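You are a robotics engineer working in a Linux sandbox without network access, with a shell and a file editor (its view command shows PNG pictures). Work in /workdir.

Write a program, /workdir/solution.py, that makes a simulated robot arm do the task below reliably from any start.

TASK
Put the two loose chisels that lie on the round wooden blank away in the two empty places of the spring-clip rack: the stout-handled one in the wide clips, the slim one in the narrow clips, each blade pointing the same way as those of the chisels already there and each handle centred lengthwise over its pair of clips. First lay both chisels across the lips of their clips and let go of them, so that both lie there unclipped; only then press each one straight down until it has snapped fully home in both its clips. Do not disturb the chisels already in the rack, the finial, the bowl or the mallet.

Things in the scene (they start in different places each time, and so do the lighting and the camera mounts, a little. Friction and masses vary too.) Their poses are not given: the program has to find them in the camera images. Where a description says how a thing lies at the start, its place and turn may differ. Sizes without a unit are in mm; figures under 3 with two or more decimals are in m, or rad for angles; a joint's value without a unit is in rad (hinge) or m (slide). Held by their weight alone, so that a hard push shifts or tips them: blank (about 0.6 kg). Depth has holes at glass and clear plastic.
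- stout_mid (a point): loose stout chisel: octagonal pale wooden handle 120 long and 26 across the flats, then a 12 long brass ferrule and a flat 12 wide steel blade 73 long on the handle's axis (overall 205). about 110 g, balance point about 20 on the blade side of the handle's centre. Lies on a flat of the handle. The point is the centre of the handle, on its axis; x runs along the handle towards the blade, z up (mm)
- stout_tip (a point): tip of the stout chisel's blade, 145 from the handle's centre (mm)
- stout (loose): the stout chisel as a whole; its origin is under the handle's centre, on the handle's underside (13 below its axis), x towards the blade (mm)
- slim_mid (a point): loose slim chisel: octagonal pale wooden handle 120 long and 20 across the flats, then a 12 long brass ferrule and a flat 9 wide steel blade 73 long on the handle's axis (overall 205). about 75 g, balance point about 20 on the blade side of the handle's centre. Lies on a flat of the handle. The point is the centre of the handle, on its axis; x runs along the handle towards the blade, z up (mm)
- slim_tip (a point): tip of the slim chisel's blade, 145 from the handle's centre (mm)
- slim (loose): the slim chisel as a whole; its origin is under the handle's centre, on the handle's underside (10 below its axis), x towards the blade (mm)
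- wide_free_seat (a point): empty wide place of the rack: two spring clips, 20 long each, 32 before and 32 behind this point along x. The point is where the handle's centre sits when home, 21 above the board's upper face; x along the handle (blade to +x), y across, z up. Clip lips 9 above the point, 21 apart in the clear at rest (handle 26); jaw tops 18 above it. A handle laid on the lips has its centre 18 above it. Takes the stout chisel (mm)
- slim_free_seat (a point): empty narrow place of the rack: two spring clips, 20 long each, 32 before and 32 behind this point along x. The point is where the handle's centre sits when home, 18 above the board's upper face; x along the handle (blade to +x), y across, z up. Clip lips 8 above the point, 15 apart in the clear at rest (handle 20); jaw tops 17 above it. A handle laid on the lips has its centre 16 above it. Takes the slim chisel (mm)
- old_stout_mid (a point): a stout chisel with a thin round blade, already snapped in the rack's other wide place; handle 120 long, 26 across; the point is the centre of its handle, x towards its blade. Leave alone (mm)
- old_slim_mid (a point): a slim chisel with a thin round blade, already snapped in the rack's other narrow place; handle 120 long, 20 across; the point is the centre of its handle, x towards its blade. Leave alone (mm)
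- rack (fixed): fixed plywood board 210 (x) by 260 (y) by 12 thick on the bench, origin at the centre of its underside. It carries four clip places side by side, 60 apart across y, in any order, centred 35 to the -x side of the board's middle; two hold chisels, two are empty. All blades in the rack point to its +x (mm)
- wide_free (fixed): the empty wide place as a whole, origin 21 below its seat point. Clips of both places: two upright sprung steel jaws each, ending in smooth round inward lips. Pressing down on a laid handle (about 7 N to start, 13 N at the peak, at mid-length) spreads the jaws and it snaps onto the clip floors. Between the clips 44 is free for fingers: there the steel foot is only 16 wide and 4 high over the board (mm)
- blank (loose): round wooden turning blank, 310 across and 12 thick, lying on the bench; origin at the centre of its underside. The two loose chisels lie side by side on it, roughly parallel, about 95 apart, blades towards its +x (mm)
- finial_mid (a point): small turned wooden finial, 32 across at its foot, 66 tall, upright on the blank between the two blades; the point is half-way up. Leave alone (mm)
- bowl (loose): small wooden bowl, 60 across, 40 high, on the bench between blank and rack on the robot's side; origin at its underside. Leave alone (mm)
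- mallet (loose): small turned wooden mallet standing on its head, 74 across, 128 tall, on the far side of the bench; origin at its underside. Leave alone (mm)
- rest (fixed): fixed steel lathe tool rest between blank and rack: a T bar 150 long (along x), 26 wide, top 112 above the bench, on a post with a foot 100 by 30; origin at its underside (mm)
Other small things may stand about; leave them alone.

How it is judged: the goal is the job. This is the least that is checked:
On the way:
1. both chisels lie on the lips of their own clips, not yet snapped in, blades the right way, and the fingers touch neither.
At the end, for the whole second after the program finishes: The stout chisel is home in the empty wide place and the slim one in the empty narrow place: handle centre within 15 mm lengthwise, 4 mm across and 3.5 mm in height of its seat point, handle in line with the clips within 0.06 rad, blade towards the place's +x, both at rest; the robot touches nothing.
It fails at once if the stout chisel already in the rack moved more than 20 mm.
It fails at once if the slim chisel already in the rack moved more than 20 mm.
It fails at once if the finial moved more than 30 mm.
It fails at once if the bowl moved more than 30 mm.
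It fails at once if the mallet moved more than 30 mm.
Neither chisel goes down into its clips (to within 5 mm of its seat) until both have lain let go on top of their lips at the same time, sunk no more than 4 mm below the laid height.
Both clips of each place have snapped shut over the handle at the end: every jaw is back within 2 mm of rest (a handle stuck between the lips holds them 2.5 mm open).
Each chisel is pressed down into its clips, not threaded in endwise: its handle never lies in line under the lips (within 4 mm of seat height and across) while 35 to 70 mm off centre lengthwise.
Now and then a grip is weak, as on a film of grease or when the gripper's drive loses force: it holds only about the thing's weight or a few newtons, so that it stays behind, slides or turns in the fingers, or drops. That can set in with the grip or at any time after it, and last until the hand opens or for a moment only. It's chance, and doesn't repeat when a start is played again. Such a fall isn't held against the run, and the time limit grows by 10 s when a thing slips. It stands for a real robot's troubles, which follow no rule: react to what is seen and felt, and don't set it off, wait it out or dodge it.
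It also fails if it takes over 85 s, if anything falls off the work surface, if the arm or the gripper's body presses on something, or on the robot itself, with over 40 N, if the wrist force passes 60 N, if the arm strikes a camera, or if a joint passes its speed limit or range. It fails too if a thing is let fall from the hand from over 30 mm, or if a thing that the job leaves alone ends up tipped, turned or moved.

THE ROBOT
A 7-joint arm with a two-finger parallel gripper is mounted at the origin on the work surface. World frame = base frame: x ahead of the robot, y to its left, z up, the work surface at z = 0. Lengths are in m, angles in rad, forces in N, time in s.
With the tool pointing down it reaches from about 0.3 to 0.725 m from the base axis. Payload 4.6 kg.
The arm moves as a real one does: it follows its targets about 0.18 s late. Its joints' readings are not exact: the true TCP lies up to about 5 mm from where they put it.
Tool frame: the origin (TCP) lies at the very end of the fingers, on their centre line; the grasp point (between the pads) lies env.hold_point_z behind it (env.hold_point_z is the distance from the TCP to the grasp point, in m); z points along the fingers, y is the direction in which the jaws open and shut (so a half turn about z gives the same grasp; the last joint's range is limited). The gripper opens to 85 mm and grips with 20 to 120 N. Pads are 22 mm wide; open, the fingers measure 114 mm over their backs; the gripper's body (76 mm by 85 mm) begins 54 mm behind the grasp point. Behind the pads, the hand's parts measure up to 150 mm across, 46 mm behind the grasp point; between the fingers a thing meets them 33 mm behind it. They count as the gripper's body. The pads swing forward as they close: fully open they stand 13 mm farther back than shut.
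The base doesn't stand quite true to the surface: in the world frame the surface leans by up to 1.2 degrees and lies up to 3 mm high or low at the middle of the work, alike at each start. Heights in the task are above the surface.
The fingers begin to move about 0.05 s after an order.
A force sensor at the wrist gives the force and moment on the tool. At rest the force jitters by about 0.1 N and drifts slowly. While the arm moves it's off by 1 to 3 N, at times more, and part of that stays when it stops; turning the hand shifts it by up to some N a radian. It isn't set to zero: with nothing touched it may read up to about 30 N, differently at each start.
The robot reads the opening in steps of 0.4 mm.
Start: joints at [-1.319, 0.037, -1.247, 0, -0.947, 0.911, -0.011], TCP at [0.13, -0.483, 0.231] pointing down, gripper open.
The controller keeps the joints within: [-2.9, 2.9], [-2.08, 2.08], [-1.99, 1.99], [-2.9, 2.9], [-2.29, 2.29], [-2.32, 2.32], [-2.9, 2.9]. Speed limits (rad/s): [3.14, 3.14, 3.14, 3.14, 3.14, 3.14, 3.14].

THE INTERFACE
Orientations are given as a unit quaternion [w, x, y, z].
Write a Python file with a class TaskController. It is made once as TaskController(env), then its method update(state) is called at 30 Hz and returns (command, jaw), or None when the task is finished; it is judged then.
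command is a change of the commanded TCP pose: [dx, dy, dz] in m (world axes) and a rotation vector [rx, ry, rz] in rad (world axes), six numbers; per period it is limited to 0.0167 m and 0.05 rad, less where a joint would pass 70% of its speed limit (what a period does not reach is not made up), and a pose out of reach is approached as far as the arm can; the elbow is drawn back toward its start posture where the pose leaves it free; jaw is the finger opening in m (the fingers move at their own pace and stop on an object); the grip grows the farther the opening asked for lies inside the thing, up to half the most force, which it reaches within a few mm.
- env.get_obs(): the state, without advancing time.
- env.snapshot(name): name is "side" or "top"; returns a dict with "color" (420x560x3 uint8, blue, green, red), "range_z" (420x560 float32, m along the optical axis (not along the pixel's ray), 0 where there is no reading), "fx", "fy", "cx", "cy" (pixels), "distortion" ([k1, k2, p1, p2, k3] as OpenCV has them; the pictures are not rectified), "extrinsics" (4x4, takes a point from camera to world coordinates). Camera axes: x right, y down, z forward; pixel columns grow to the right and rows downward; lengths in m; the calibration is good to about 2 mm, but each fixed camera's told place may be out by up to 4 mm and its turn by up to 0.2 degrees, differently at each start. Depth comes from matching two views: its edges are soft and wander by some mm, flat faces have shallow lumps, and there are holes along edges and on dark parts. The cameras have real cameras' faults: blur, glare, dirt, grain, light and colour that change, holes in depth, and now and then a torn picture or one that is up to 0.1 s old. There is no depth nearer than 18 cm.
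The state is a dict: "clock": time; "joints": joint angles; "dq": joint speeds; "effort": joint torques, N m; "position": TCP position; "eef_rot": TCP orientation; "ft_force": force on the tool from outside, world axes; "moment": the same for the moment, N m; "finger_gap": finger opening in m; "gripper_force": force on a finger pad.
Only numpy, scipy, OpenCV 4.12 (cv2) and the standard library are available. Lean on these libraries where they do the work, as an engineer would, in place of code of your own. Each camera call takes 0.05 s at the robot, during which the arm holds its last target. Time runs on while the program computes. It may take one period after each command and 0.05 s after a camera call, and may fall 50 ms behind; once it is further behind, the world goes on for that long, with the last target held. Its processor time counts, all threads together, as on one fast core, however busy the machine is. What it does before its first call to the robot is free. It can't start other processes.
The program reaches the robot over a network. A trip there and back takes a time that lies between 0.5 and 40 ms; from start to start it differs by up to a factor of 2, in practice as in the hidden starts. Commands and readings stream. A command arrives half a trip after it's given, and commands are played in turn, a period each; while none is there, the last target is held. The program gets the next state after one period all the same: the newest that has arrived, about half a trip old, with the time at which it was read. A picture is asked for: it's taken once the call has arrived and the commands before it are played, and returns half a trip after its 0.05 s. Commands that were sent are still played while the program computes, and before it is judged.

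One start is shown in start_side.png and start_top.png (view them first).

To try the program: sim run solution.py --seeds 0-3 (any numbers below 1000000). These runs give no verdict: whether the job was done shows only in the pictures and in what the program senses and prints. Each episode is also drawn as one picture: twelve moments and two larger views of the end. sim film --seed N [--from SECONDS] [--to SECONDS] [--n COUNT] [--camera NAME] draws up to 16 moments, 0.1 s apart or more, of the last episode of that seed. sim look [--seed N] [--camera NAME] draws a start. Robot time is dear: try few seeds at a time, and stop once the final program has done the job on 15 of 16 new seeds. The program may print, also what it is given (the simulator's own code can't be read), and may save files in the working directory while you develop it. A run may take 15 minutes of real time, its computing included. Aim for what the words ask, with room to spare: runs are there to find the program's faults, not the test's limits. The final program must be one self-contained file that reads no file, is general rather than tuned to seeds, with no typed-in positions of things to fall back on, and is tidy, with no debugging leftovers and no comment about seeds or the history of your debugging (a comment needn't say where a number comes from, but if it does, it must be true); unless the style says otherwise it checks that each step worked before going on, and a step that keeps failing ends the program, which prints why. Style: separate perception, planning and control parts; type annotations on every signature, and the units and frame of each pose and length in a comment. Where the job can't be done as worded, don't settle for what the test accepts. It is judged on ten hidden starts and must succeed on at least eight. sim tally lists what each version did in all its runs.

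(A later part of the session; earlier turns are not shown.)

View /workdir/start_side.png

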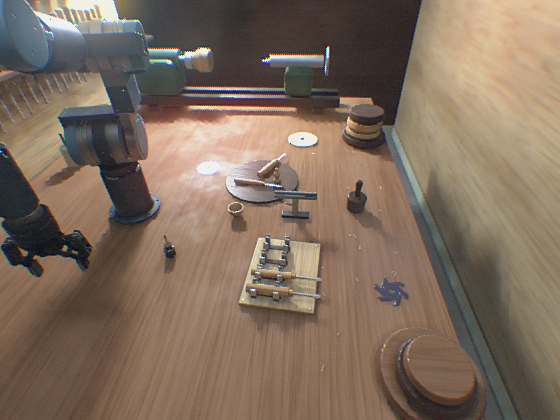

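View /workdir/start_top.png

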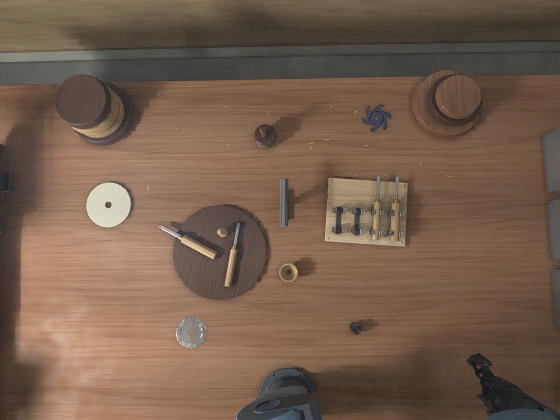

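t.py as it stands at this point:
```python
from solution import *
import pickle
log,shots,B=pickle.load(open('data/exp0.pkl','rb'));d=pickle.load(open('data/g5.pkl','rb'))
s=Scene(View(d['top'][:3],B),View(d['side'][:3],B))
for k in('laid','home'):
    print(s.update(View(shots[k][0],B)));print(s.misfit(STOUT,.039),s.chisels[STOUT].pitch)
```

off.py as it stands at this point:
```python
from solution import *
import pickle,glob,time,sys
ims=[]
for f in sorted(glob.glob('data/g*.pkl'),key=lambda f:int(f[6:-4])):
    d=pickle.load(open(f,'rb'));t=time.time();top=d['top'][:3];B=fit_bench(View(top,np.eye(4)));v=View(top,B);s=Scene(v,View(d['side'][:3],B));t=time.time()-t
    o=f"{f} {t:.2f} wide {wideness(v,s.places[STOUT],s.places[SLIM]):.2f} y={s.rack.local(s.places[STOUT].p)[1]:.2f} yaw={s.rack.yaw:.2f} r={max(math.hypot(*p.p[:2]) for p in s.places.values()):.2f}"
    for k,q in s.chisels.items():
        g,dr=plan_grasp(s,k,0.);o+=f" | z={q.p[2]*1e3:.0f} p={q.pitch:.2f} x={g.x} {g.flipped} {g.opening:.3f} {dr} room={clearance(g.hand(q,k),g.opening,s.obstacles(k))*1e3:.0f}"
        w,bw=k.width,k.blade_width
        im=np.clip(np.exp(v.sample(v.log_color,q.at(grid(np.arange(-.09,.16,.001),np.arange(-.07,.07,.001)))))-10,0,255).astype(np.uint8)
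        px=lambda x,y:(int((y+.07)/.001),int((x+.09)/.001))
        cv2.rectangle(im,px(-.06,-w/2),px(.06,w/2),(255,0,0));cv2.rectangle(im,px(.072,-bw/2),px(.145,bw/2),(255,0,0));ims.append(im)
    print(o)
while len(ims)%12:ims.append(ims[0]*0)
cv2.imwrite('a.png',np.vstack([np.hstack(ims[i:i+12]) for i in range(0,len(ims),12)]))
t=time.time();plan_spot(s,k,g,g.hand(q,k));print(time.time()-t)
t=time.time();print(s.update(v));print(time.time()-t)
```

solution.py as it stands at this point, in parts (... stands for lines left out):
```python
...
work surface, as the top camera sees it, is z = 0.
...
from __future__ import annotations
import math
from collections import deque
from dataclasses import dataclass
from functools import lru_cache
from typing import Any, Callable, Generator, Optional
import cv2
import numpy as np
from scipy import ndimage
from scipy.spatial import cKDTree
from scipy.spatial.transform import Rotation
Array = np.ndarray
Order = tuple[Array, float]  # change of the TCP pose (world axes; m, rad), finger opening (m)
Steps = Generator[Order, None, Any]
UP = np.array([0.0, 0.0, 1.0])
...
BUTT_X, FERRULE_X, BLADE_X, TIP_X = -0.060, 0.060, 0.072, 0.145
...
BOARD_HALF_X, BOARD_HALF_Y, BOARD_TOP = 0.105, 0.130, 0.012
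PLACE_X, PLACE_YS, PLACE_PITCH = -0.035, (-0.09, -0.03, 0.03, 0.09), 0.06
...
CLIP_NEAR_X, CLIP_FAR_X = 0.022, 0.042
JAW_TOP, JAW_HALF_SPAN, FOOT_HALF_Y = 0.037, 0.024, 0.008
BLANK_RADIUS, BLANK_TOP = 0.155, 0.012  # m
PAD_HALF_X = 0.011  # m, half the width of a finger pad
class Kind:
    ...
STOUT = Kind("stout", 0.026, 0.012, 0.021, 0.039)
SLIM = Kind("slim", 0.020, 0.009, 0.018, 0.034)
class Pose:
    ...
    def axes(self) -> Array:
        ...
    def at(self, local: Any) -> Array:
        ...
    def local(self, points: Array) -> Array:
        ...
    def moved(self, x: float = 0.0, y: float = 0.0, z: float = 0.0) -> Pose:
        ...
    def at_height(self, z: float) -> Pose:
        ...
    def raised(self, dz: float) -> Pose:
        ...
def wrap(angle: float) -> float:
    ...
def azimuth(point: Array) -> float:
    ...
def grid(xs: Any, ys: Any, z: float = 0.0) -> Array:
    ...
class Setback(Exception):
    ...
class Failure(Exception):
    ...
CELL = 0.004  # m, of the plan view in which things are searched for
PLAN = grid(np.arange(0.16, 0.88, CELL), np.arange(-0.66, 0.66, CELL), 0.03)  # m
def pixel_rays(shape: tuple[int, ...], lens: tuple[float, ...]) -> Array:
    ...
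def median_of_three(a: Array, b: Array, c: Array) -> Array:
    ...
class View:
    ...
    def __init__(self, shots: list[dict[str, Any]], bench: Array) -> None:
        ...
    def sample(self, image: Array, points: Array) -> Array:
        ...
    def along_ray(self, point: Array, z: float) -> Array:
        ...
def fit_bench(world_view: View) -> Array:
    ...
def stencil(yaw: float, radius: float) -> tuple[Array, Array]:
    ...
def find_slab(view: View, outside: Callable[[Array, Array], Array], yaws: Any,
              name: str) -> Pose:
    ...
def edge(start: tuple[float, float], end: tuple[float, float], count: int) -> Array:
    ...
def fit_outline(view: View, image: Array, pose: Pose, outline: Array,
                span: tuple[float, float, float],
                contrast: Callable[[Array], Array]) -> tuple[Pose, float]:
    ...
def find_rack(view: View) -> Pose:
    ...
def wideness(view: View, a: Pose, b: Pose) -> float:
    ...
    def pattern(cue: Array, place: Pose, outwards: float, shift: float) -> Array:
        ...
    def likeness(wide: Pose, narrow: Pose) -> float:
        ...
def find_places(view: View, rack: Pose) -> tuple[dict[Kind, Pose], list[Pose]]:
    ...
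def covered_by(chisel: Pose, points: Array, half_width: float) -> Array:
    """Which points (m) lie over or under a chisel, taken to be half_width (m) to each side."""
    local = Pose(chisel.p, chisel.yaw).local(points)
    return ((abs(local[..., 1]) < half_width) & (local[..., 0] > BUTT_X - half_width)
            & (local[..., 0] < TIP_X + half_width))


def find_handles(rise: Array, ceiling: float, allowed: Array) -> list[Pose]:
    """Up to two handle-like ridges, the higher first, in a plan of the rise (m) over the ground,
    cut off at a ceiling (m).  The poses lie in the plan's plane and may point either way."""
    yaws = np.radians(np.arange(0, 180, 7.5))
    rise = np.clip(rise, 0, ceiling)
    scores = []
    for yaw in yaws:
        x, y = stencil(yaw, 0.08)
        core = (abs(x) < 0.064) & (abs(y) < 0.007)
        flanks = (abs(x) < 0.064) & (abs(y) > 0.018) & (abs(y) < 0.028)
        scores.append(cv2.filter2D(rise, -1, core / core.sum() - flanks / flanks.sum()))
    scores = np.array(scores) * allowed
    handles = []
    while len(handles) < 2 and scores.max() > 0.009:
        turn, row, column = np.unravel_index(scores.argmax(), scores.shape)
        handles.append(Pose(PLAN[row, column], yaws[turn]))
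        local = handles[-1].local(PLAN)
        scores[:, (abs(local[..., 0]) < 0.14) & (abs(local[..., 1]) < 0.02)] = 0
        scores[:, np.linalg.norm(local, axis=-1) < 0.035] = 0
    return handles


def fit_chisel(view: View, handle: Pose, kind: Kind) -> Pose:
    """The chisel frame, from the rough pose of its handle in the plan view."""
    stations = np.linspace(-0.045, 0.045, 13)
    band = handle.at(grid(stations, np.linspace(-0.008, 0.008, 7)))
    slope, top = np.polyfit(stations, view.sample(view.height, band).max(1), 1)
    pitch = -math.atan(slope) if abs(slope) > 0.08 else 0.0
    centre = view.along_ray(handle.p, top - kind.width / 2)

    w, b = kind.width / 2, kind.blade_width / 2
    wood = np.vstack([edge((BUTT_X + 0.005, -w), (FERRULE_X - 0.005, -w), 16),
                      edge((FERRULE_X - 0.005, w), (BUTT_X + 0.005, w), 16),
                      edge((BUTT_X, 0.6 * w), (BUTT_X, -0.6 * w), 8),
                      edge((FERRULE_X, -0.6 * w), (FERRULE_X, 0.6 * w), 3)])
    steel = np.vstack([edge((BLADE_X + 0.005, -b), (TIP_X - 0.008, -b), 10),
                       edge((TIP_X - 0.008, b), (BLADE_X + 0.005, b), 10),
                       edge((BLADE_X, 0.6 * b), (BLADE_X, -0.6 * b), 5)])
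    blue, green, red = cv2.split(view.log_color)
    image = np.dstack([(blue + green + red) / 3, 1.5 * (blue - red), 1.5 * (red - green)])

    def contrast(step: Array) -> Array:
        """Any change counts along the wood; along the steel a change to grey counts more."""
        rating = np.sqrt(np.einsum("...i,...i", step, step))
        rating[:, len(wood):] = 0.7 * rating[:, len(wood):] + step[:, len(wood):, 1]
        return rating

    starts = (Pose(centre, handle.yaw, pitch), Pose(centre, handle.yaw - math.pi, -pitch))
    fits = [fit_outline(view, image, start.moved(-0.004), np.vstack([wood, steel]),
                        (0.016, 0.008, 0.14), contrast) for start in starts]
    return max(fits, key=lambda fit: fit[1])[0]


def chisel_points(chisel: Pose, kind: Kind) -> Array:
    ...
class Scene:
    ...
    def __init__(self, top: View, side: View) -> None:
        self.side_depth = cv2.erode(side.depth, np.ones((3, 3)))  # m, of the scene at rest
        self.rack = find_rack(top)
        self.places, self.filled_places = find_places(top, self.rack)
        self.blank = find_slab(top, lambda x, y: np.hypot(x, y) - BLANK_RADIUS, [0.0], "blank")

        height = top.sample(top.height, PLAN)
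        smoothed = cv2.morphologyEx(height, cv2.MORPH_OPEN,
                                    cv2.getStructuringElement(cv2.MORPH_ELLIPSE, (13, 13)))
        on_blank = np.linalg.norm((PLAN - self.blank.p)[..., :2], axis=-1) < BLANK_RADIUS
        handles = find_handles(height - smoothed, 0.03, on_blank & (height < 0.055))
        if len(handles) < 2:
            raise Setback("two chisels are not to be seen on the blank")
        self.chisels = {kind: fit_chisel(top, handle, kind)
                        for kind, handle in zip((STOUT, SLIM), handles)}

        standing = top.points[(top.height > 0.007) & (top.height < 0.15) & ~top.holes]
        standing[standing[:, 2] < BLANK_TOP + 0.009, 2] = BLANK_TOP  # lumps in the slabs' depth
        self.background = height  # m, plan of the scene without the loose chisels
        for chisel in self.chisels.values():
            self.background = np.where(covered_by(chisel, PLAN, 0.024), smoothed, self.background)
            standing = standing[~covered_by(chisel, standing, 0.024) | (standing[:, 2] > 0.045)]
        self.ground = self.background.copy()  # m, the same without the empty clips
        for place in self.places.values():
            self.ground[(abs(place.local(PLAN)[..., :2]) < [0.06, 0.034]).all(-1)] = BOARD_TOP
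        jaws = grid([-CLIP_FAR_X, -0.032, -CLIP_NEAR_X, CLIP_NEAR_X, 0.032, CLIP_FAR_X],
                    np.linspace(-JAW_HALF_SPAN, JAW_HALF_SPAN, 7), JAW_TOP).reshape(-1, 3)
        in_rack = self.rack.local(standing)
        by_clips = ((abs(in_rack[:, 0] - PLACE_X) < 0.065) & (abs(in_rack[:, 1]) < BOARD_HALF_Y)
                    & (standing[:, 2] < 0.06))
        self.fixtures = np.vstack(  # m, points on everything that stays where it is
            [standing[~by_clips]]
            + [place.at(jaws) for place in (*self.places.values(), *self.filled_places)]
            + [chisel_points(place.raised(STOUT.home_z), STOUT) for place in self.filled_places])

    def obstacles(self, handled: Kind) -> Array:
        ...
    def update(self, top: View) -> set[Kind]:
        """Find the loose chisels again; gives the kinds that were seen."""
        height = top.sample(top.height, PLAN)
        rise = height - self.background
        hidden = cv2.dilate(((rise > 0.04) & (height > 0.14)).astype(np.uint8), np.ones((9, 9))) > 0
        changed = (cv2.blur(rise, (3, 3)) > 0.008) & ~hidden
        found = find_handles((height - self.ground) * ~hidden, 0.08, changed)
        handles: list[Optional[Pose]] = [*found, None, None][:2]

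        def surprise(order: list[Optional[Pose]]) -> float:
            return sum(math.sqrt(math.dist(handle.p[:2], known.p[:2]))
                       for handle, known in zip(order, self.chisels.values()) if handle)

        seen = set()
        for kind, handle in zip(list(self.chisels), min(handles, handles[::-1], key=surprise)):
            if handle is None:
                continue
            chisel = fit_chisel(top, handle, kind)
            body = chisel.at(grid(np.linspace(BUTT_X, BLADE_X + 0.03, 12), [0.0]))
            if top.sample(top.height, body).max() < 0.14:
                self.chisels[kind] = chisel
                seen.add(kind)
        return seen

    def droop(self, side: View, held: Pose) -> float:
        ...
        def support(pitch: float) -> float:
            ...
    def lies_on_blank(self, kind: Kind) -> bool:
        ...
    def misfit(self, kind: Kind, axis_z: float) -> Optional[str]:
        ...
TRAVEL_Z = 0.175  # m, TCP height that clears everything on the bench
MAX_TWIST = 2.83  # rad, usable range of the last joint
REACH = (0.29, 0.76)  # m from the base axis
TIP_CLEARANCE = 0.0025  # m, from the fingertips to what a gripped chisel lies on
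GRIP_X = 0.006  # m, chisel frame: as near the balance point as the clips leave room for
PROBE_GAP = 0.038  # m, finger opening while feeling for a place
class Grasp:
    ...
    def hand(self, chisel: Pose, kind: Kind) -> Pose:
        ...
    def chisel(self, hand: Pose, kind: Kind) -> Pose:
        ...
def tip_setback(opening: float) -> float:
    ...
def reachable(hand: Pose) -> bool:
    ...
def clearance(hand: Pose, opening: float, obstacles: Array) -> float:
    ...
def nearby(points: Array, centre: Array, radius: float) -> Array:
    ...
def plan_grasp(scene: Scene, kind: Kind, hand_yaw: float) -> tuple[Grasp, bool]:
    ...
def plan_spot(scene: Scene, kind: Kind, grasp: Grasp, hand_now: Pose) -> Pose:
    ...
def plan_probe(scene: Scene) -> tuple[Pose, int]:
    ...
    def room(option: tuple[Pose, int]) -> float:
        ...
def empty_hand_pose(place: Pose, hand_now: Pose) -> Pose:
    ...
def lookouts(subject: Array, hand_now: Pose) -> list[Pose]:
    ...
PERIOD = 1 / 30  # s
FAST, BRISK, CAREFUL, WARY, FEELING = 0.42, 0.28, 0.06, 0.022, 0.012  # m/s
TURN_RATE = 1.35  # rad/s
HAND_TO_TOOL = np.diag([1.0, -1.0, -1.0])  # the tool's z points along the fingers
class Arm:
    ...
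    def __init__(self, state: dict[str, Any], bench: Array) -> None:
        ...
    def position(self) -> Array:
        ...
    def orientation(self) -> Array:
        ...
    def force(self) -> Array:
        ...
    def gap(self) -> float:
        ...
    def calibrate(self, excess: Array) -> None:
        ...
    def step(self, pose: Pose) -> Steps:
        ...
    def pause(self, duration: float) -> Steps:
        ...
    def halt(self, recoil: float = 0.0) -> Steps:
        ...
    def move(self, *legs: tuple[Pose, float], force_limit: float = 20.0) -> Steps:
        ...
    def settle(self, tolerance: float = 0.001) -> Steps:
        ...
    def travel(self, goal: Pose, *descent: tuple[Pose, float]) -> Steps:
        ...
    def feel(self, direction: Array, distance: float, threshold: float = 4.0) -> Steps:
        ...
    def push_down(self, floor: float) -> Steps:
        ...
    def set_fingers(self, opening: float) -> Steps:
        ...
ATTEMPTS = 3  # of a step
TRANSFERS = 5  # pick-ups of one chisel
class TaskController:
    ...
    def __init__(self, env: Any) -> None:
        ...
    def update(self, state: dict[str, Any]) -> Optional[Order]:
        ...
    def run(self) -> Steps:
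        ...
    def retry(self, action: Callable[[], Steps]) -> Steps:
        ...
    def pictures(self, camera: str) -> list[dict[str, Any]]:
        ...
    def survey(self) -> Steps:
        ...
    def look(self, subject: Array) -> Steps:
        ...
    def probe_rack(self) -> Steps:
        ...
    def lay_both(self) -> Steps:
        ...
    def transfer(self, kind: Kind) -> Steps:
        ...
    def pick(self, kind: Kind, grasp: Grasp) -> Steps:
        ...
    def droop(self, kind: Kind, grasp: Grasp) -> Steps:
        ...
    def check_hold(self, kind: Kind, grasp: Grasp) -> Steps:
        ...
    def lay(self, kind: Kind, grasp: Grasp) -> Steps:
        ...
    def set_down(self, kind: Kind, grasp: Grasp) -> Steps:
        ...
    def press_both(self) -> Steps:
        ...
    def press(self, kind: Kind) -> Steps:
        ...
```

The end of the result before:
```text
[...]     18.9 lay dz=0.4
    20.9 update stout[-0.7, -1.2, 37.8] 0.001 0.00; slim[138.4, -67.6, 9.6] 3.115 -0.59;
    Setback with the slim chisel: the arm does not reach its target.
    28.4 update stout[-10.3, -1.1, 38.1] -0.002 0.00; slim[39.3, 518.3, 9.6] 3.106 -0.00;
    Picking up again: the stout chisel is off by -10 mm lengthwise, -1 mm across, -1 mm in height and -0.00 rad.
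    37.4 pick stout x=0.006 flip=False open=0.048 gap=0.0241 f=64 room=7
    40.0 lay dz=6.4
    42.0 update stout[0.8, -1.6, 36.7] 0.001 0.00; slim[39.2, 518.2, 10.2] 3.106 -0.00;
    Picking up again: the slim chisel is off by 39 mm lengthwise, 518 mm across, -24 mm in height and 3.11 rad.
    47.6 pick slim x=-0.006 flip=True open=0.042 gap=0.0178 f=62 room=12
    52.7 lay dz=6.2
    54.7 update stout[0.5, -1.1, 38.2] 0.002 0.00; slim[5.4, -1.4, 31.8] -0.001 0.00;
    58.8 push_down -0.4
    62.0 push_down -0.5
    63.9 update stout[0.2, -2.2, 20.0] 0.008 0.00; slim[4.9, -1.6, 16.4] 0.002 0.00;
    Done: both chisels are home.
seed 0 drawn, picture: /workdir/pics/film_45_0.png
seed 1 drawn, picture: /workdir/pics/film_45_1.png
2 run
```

```bash
cd /workdir; cat > rv.py <<'E'
from solution import *
import pickle,glob,sys
def load(d):
    P=[pickle.load(open(f,'rb')) for f in sorted(glob.glob(d+'/p*.pkl'))]
    B=fit_bench(View(P[0][2],np.eye(4)));return P,B,Scene(View(P[0][2],B),View(P[1][2],B))
if __name__=='__main__':
  ims=[]
  for d in sys.argv[1:]:
    P,B,s=load('data/run'+d)
    for c,t,p,_ in P[2:]:
        if c!='top':continue
        v=View(p,B);seen=s.update(v)
        print(d,round(t,1),' '.join(f"{k.name}{(s.places[k].local(s.chisels[k].p)*1e3).round(1)} {wrap(s.chisels[k].yaw-s.places[k].yaw):.3f} {s.chisels[k].pitch:.2f};" for k in seen))
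        G=s.rack.at(grid(np.arange(.15,-.13,-.001),np.arange(.16,-.16,-.001),.045))
        im=np.clip(np.exp(v.sample(v.log_color,G))-10,0,255).astype(np.uint8)
        for k,q in s.chisels.items():
            l=s.rack.local(v.along_ray(q.at([[-.06,-.01,0],[-.06,.01,0],[.06,.01,0],[.06,0,0],[.145,0,0],[.06,0,0],[.06,-.01,0]])[0]*0+q.p,.045)+q.at([[-.06,-.01,0],[-.06,.01,0],[.06,.01,0],[.06,0,0],[.145,0,0],[.06,0,0],[.06,-.01,0]])-q.p)
            cv2.polylines(im,[np.c_[(.16-l[:,1])*1e3,(.15-l[:,0])*1e3].astype(np.int32)],True,(255,0,0))
        h=cv2.applyColorMap(np.clip(v.sample(v.height,G)/.07*255,0,255).astype(np.uint8),20)
        ims.append(np.vstack([im,h]))
  while len(ims)%5:ims.append(ims[0]*0)
  cv2.imwrite('a.png',np.vstack([np.hstack(ims[i:i+5]) for i in range(0,len(ims),5)]))
E
python3 rv.py 723676 210781
```

View /workdir/a.png

```text
723676 23.2 slim[ 19.  109.6  42.1] 0.139 0.15; stout[-40.4  19.1  21.5] -0.298 -0.73;
210781 20.9 slim[138.4 -67.6   9.6] 3.115 -0.59; stout[-0.7 -1.2 37.8] 0.001 0.00;
210781 28.4 slim[ 39.3 518.3   9.6] 3.106 -0.00; stout[-10.3  -1.1  38.1] -0.002 0.00;
210781 42.0 slim[ 39.2 518.2  10.2] 3.106 -0.00; stout[ 0.8 -1.6 36.7] 0.001 0.00;
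210781 54.7 slim[ 5.4 -1.4 31.8] -0.001 0.00; stout[ 0.5 -1.1 38.2] 0.002 0.00;
210781 63.9 slim[ 4.9 -1.6 16.4] 0.002 0.00; stout[ 0.2 -2.2 20. ] 0.008 0.00;
```

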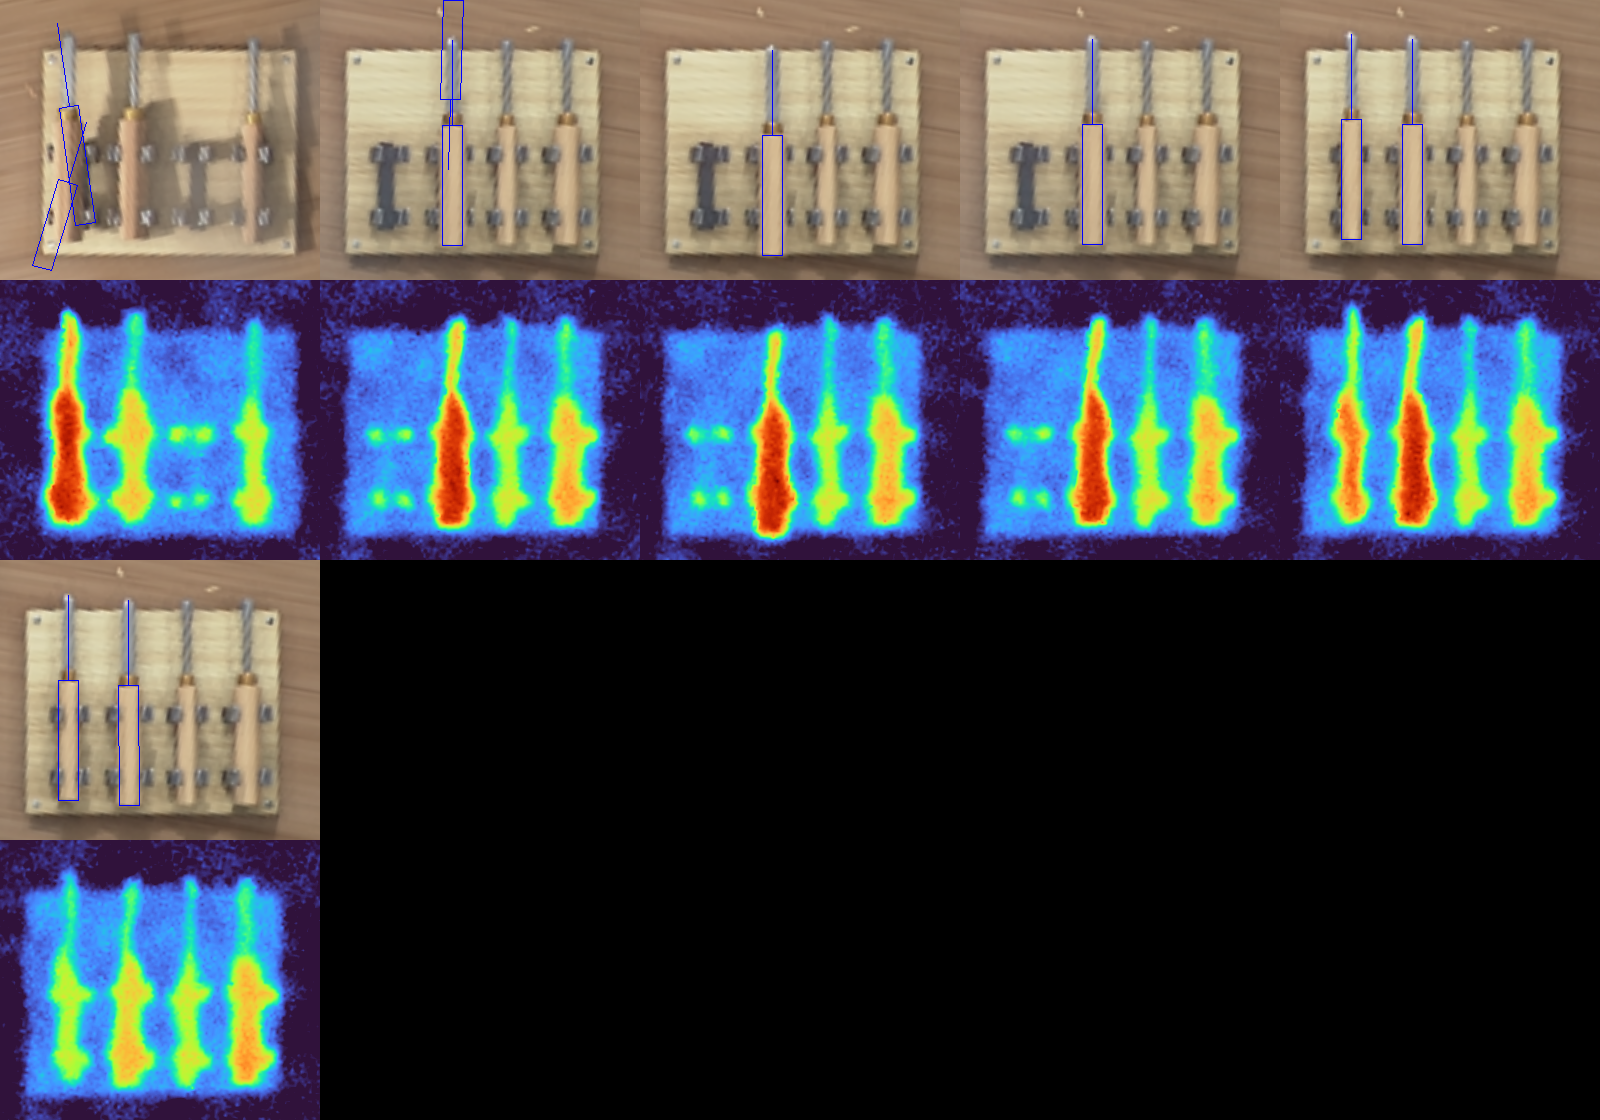

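```bash
cd /workdir; cat > t.py <<'E'
from rv import *
import solution
np.set_printoptions(suppress=True,linewidth=200)
P,B,s=load('data/run723676')
f=solution.find_handles
def g(r,c,a):
    h=f(r,c,a);print([(s.places[STOUT].local(x.p).round(3),x.yaw) for x in h],s.rack.yaw)
    cv2.imwrite('a.png',cv2.resize(np.vstack([cv2.applyColorMap(np.clip(r/.06*255,0,255).astype(np.uint8),20),cv2.cvtColor(a.astype(np.uint8)*255,8)]),None,fx=3,fy=3,interpolation=0));return h
solution.find_handles=g
s.update(View(P[-1][2],B))
log,B=pickle.load(open('data/run210781/log.pkl','rb'));P,B,s=load('data/run210781')
off=np.array([1.8,-2.8,-3.2])*1e-3
for a,b,k in((17.9,18.9,STOUT),(45.3,47,None),(51.4,52.8,SLIM)):
  pl=s.places[k] if k else s.blank
  for st,tp,j in log[::2]:
    if a<st['clock']<b:print(round(st['clock'],2),(pl.local(tp)*1e3).round(1),(pl.local((st['position']-B[:3,3])@B[:3,:3]-off)*1e3).round(1),(st['ft_force']-log[0][0]['ft_force']).round(1),(st['moment']-log[0][0]['moment']).round(2),round(st['finger_gap'],4),round(st['gripper_force']))
  print()
E
python3 t.py
```

View /workdir/a.png

```text
[(array([0.042, 0.008, 0.018]), np.float64(3.0106929596902186)), (array([-0.05 ,  0.022,  0.018]), np.float64(2.6179938779914944))] -0.19475514742165517
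[(array([-0.036, -0.256,  0.018]), np.float64(2.4870941840919194)), (array([-0.089, -0.132,  0.018]), np.float64(0.1308996938995747))] -0.19475514742165517
17.93 [ 6.   0.  34.1] [ 6.1 -0.3 35.4] [ 0.2  1.  -1. ] [-0.12  0.12 -0.25] 0.0244 59
18.0 [ 6.   0.  33.3] [ 6.1 -0.3 35.1] [ 0.2  0.8 -0.8] [-0.11  0.11 -0.25] 0.0244 59
18.07 [ 6.   0.  32.5] [ 6.1 -0.3 34.7] [ 0.2  0.9 -0.8] [-0.1   0.11 -0.25] 0.0244 59
18.13 [ 6.   0.  31.7] [ 6.1 -0.3 34. ] [ 0.2  0.7 -0.9] [-0.12  0.11 -0.26] 0.0244 59
18.2 [ 6.   0.  30.9] [ 6.  -0.3 33.3] [ 0.4  0.4 -0.8] [-0.11  0.12 -0.26] 0.0244 59
18.27 [ 6.   0.  30.1] [ 6.  -0.3 32.5] [ 0.4  0.4 -1. ] [-0.11  0.11 -0.25] 0.0244 59
18.33 [ 6.   0.  29.3] [ 6.  -0.2 31.7] [ 0.4  0.4 -1. ] [-0.11  0.11 -0.26] 0.0244 59
18.4 [ 6.   0.  28.5] [ 6.  -0.2 30.8] [ 0.4  0.4 -1. ] [-0.1   0.12 -0.26] 0.0244 59
18.47 [ 6.   0.  27.7] [ 6.  -0.2 30. ] [ 0.   0.4 -0.8] [-0.11  0.11 -0.25] 0.0244 59
18.53 [ 6.   0.  26.9] [ 6.  -0.2 29.2] [-0.   0.6 -0.7] [-0.11  0.11 -0.27] 0.0244 59
18.6 [ 6.   0.  26.1] [ 6.  -0.2 28.6] [-0.7  1.9  6.4] [ 0.13  0.32 -0.18] 0.0244 60
18.67 [ 6.  -0.3 29.5] [ 6.2 -0.4 28.3] [-1.5  0.9  9.7] [-0.    0.58 -0.22] 0.0244 60
18.73 [ 6.  -0.3 29.5] [ 6.2 -0.4 28.2] [ 0.4  0.3 -0.1] [-0.11  0.11 -0.27] 0.0303 0
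18.8 [ 6.  -0.3 29.5] [ 6.3 -0.4 28.3] [ 0.3  0.3 -0.1] [-0.11  0.12 -0.26] 0.0376 0
18.87 [ 6.  -0.3 29.5] [ 6.4 -0.5 28.6] [0.4 0.3 0.2] [-0.1   0.1  -0.26] 0.038 0

45.33 [ 6.8 78.1  8.5] [ 7.  79.1 10.8] [0.1 0.6 0.2] [-0.11  0.11 -0.24] 0.0419 0
45.4 [ 6.8 78.1  7.7] [ 7.  79.1 10. ] [0.4 0.4 0.4] [-0.11  0.11 -0.25] 0.0419 0
45.47 [ 6.8 78.1  6.9] [ 7.  79.1  9.2] [0.3 0.6 0.3] [-0.11  0.1  -0.24] 0.0419 0
45.53 [ 6.8 78.1  6.1] [ 7.  79.1  8.4] [ 0.  -0.5  7. ] [-0.43  0.14 -0.26] 0.0419 4
45.6 [ 7.1 79.5  9.5] [ 7.1 79.2  8.3] [-4.1 -3.5 19.9] [-1.25  0.9  -0.35] 0.0419 10
45.67 [ 6.9 78.8 11.2] [ 7.2 79.4  8.4] [-1.4 -3.1 10.2] [-0.97  0.4  -0.3 ] 0.0419 5
45.73 [ 6.8 78.1 12.8] [ 7.2 79.7  8.6] [ 0.3  0.2 -0.1] [-0.1   0.1  -0.25] 0.0419 0
45.8 [ 6.8 78.1 13. ] [ 7.  79.6  9.4] [ 0.2  0.3 -0.3] [-0.11  0.11 -0.25] 0.0419 0
45.87 [ 6.8 78.1 13. ] [ 7.  79.7 10.8] [0.1 0.3 0.3] [-0.11  0.11 -0.26] 0.0419 0
45.93 [ 6.8 78.1 13. ] [ 6.8 79.6 11.8] [-0.   0.7  0.3] [-0.11  0.11 -0.25] 0.0419 0
46.0 [ 6.8 78.1 13. ] [ 6.8 79.6 12.4] [-0.1  0.5  0.2] [-0.1   0.11 -0.26] 0.0419 0
46.07 [ 6.8 78.1 13. ] [ 6.8 79.5 12.7] [-0.2  0.5  0.1] [-0.11  0.11 -0.25] 0.0419 0
46.13 [ 6.8 78.1 13. ] [ 6.8 79.4 12.9] [-0.2  0.7 -0. ] [-0.12  0.11 -0.26] 0.0419 0
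46.2 [ 6.8 78.1 13. ] [ 6.9 79.3 13. ] [-0.1  0.5 -0.2] [-0.11  0.11 -0.24] 0.0361 0
46.27 [ 6.8 78.1 13. ] [ 6.9 79.2 13.1] [-0.1  0.5 -0.1] [-0.12  0.11 -0.27] 0.0264 0
46.33 [ 6.8 78.1 13. ] [ 7.  79.3 13.4] [1.3 1.  0.3] [-0.07 -0.02 -0.27] 0.0182 59
46.4 [ 6.8 78.1 13. ] [ 7.1 79.2 13.4] [ 0.1  0.5 -0.4] [-0.1   0.09 -0.26] 0.0182 59
46.47 [ 6.8 78.1 13. ] [ 7.1 79.2 13.4] [ 0.1  0.5 -0.1] [-0.11  0.09 -0.25] 0.0182 59
46.53 [ 6.8 78.1 13.2] [ 7.1 79.2 13.4] [-0.   0.4 -0.4] [-0.12  0.09 -0.25] 0.0182 59
46.6 [ 6.8 78.1 14.2] [ 7.  79.1 13.4] [-0.   0.3 -0.4] [-0.11  0.09 -0.26] 0.019 29
46.67 [ 6.8 78.1 16.2] [ 6.9 79.1 13.6] [-0.   0.4 -0.6] [-0.11  0.08 -0.26] 0.0194 25
46.73 [ 6.8 78.1 20.2] [ 6.8 79.  14.1] [ 0.   0.1 -0.7] [-0.12  0.1  -0.25] 0.0194 24
46.8 [ 6.8 78.1 27.4] [ 6.9 79.  15.8] [ 0.4  0.2 -0.9] [-0.1   0.09 -0.25] 0.0194 24
46.87 [ 6.8 78.1 38.7] [ 6.8 79.  19.3] [ 0.4  0.8 -1.1] [-0.11  0.09 -0.24] 0.0194 24
46.93 [ 6.8 78.1 53.9] [ 6.7 78.9 25.4] [-0.3  0.9 -1.1] [-0.12  0.1  -0.25] 0.0194 24

51.46 [-6.   0.  56.5] [-5.7  0.4 91.9] [-0.7  0.6 -1.1] [-0.14 -0.07  0.17] 0.0178 62
51.52 [-6.   0.  49.9] [-5.9  0.5 77.2] [ 0.2 -1.  -0.9] [-0.14 -0.08  0.17] 0.0178 62
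51.59 [-6.   0.  45.3] [-6.1  0.6 65.4] [-0.5  0.3 -1. ] [-0.14 -0.06  0.17] 0.0178 62
51.66 [-6.   0.  41.4] [-6.   0.7 56.7] [-0.5  0.  -1.1] [-0.13 -0.06  0.18] 0.0178 62
51.73 [-6.   0.  37.8] [-5.9  0.8 50.3] [-0.3  0.5 -0.7] [-0.13 -0.07  0.16] 0.0178 62
51.79 [-6.  0. 35.] [-5.7  0.8 45.4] [-0.4  0.7 -0.8] [-0.13 -0.07  0.17] 0.0178 62
51.86 [-6.   0.  33.4] [-5.6  0.8 41.3] [-0.4 -0.3 -0.2] [-0.13 -0.07  0.17] 0.0178 62
51.92 [-6.   0.  32.7] [-5.6  0.9 38. ] [-0.4  0.  -0.6] [-0.13 -0.06  0.16] 0.0178 62
51.99 [-6.   0.  32.5] [-5.6  0.9 35.7] [-0.5  0.2 -0.6] [-0.14 -0.06  0.16] 0.0178 62
52.06 [-6.   0.  32.5] [-5.6  1.  34.3] [-0.6  0.  -0.8] [-0.14 -0.06  0.17] 0.0178 62
52.12 [-6.   0.  32.5] [-5.4  0.9 33.7] [-0.3 -1.2  0.9] [-0.35 -0.15  0.13] 0.0178 62
52.19 [-6.   0.  32.5] [-5.3  0.7 33.4] [-0.1 -1.3  1.4] [-0.36 -0.2   0.11] 0.0178 62
52.26 [-6.   0.  31.7] [-5.3  0.7 33.3] [ 0.  -1.7  1.7] [-0.43 -0.23  0.1 ] 0.0178 62
52.33 [-6.   0.  30.9] [-5.3  0.7 33. ] [ 0.1 -2.2  2.5] [-0.52 -0.28  0.08] 0.0178 62
52.39 [-6.   0.  30.1] [-5.3  0.7 32.6] [ 0.3 -1.6  3.4] [-0.43 -0.34  0.1 ] 0.0178 62
52.46 [-5.   0.9 33.5] [-5.3  0.7 31.9] [-0.1 -0.7  5.4] [-0.22 -0.4   0.13] 0.0182 62
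52.52 [-5.   0.9 33.5] [-5.1  1.1 31.8] [-0.2  0.   0.5] [-0.13 -0.08  0.17] 0.0241 0
52.59 [-5.   0.9 33.5] [-5.1  1.6 32. ] [-0.5 -0.   0.3] [-0.13 -0.07  0.17] 0.0318 0
52.66 [-5.   0.9 33.5] [-4.9  1.9 32.4] [-0.3 -0.   0.5] [-0.14 -0.09  0.17] 0.0318 0
52.73 [-5.   0.9 33.5] [-4.9  2.  32.7] [-0.5  0.2  0.3] [-0.13 -0.08  0.18] 0.0318 0
52.79 [-5.   0.9 33.9] [-4.9  2.  32.9] [-0.5  0.1  0.1] [-0.13 -0.09  0.17] 0.0318 0
```

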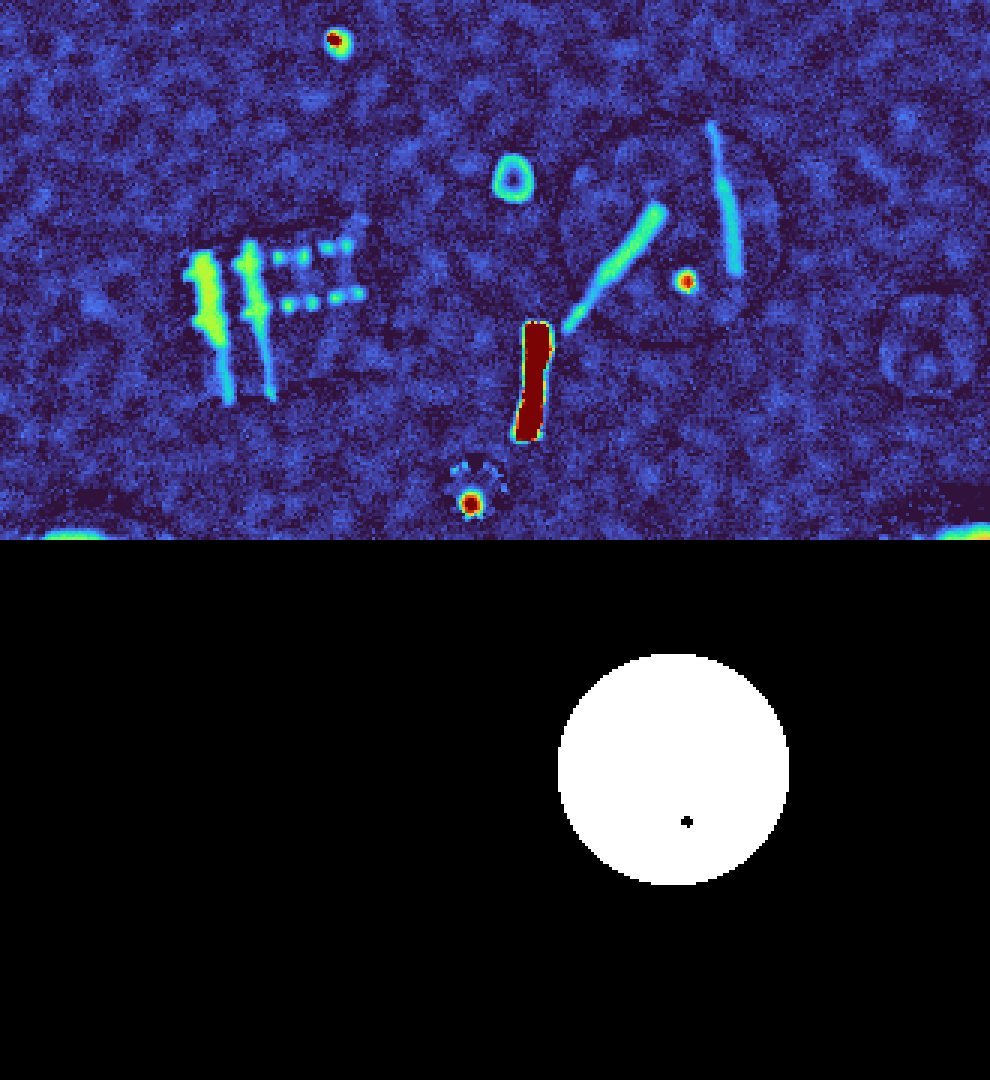

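```bash
cd /workdir; cat > e4.py <<'E'
exec(open('ed.py').read())
rep('def find_handles','def fit_chisel','''def find_handles(rise: Array, allowed: Array) -> list[Pose]:
    """Up to two handle-like ridges, the bulkier first, in a plan of the rise (m) over the
    ground.  The poses lie in the plan's plane and may point either way."""
    kernels = {}
    for yaw in np.radians(np.arange(0, 180, 7.5)):
        x, y = stencil(yaw, 0.076)
        weights = (np.clip((0.066 - abs(x)) / CELL, 0, 1)
                   * np.interp(abs(y), [0.009, 0.016, 0.020, 0.026, 0.032], [1, 0, 0, -1, 0]))
        kernels[yaw] = weights / weights[weights > 0].sum()
    handles = []
    while len(handles) < 2:
        scores = np.array([cv2.filter2D(rise, -1, kernel) for kernel in kernels.values()]) * allowed
        if scores.max() < 0.009:
            break
        turn, row, column = np.unravel_index(scores.argmax(), scores.shape)
        handles.append(Pose(PLAN[row, column], list(kernels)[turn]))
        x, y, _ = np.moveaxis(handles[-1].local(PLAN), -1, 0)
        ends = [(side * x > 0.085) & (side * x < 0.17) & (abs(y) < 0.022) for side in (1, -1)]
        blade = max(ends, key=lambda end: rise[end & (abs(y) < 0.01) & (abs(x) < 0.13)].sum())
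        rise = rise * ~(blade | ((abs(x) <= 0.085) & (abs(y) < 0.026)))
    return handles


''')
sub("find_handles(height - smoothed, 0.03, on_blank & (height < 0.055))","find_handles(np.clip(height - smoothed, 0, 0.026), on_blank & (height < 0.05))")
sub("find_handles((height - self.ground) * ~hidden, 0.08, changed)","find_handles(np.clip(height - self.ground, 0, 0.08) * ~hidden, changed)")
open('solution.py','w').write(s)
E
python3 e4.py; cp a.png /dev/null; python3 off.py > o1.txt; cp a.png b.png; grep -c 'p=-\?0.00.*p=-\?0.00' o1.txt; python3 rv.py 723676 210781;  python3 mkdev.py; sim run dev.py --seeds 0,2,3,7
```

View /workdir/b.png

```text
35
723676 23.2 slim[  74.8 -544.5    9.5] -0.079 -0.00; stout[ 4.3 -1.7 38.1] 0.017 -0.00;
210781 20.9 slim[ 39.3 518.3   9.9] 3.106 -0.00; stout[-0.7 -1.2 37.8] 0.001 0.00;
210781 28.4 slim[ 39.3 518.3   9.6] 3.106 -0.00; stout[-10.3  -1.1  38.1] -0.002 0.00;
210781 42.0 slim[ 39.2 518.2  10.2] 3.106 -0.00; stout[ 0.8 -1.6 36.4] 0.001 0.00;
210781 54.7 slim[ 5.4 -1.4 31.8] -0.001 0.00; stout[ 0.7 -1.2 38.4] 0.001 0.00;
210781 63.9 slim[ 5.  -1.9 16.9] 0.005 0.00; stout[ 0.2 -2.2 20. ] 0.008 0.00;
seed 0: ran (47.04 s, 0.82 s of it while the program computed)
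  peaks (forces smoothed over 0.04 s; joint_speed as a share of its limit): {'wrist_N': 27.36, 'joint_speed': 0.58}
  printed:
    /workdir/data/run723676
    9.7 calibrate [-3.2, 1.8, -3.2]
    16.4 pick stout x=0.006 flip=False open=0.048 gap=0.0244 f=59 room=58
    21.0 lay dz=0.5
    23.2 update slim[74.7, -544.4, 10.1] -0.079 -0.00; stout[4.3, -1.8, 38.7] 0.017 -0.00;
    28.6 pick slim x=0.006 flip=False open=0.042 gap=0.0182 f=59 room=52
    33.1 lay dz=-0.2
    35.2 update slim[5.3, 1.4, 33.5] -0.011 -0.00; stout[4.3, -1.8, 38.6] 0.017 -0.00;
    39.7 push_down -0.4
    43.4 push_down -0.4
    45.4 update slim[4.1, 1.5, 18.1] -0.014 -0.00; stout[3.8, -2.1, 20.6] 0.020 -0.00;
    Done: both chisels are home.
seed 2: ran (44.93 s, 0.83 s of it while the program computed)
  peaks (forces smoothed over 0.04 s; joint_speed as a share of its limit): {'wrist_N': 31.2, 'joint_speed': 0.58}
  printed:
    /workdir/data/run54030
    8.6 calibrate [-4.4, -0.4, 1.3]
    15.1 pick stout x=0.006 flip=False open=0.048 gap=0.0244 f=59 room=78
    19.6 lay dz=-0.1
    21.7 update stout[6.9, 2.0, 38.8] -0.009 -0.00; slim[34.6, -485.5, 11.6] -0.807 -0.00;
    27.0 pick slim x=0.006 flip=False open=0.042 gap=0.0182 f=59 room=66
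    31.5 lay dz=-0.1
    33.4 update stout[6.9, 2.0, 39.2] -0.012 -0.00; slim[-1.0, 0.8, 32.0] 0.000 -0.00;
    37.7 push_down -0.6
    41.4 push_down -0.4
    43.3 update stout[4.8, 2.3, 20.8] -0.015 -0.00; slim[-0.2, -8.6, 18.8] 0.078 -0.00;
    Stopped: after pressing, the slim chisel is off by -0 mm lengthwise, -9 mm across, 1 mm in height and 0.08 rad.
seed 3: ran (44.26 s, 0.83 s of it while the program computed)
  peaks (forces smoothed over 0.04 s; joint_speed as a share of its limit): {'wrist_N': 30.94, 'joint_speed': 0.58}
  printed:
    /workdir/data/run658708
    8.9 calibrate [-0.4, 5.3, 0.5]
    14.9 pick slim x=0.006 flip=False open=0.042 gap=0.0182 f=59 room=44
    19.2 lay dz=-0.2
    21.1 update slim[3.7, -0.6, 32.3] 0.006 0.00; stout[48.8, 408.3, 12.4] -1.003 -0.00;
    27.1 pick stout x=0.006 flip=False open=0.048 gap=0.0244 f=59 room=52
    31.4 lay dz=0.6
    33.2 update slim[3.7, -0.6, 32.6] 0.006 0.00; stout[6.3, -0.7, 39.2] 0.009 0.00;
    37.1 push_down -0.4
    40.8 push_down -0.8
    42.6 update slim[3.6, 0.9, 17.9] 0.000 0.00; stout[4.9, 2.0, 20.5] -0.016 0.00;
    Done: both chisels are home.
seed 7: ran (47.4 s, 0.79 s of it while the program computed)
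  peaks (forces smoothed over 0.04 s; joint_speed as a share of its limit): {'wrist_N': 30.68, 'joint_speed': 0.58}
  printed:
    /workdir/data/run390295
    8.7 calibrate [0.3, 4.1, -1.3]
    15.5 pick slim x=0.006 flip=False open=0.042 gap=0.0182 f=59 room=13
    20.4 lay dz=0.1
    22.4 update stout[-38.8, 448.7, 13.1] -1.923 -0.00; slim[4.4, -1.8, 31.3] 0.009 -0.00;
    29.2 pick stout x=0.006 flip=False open=0.048 gap=0.0244 f=59 room=98
    34.0 lay dz=0.6
    36.1 update stout[3.7, -0.8, 40.6] 0.009 -0.00; slim[4.4, -1.8, 30.8] 0.009 -0.00;
    40.2 push_down -0.6
    43.8 push_down -0.5
    45.8 update stout[3.2, -0.8, 22.1] 0.009 -0.00; slim[4.4, -1.8, 16.7] 0.012 -0.00;
    Done: both chisels are home.
seed 0 drawn, picture: /workdir/pics/film_49_0.png
seed 2 drawn, picture: /workdir/pics/film_49_2.png
seed 3 drawn, picture: /workdir/pics/film_49_3.png
seed 7 drawn, picture: /workdir/pics/film_49_7.png
4 run
```

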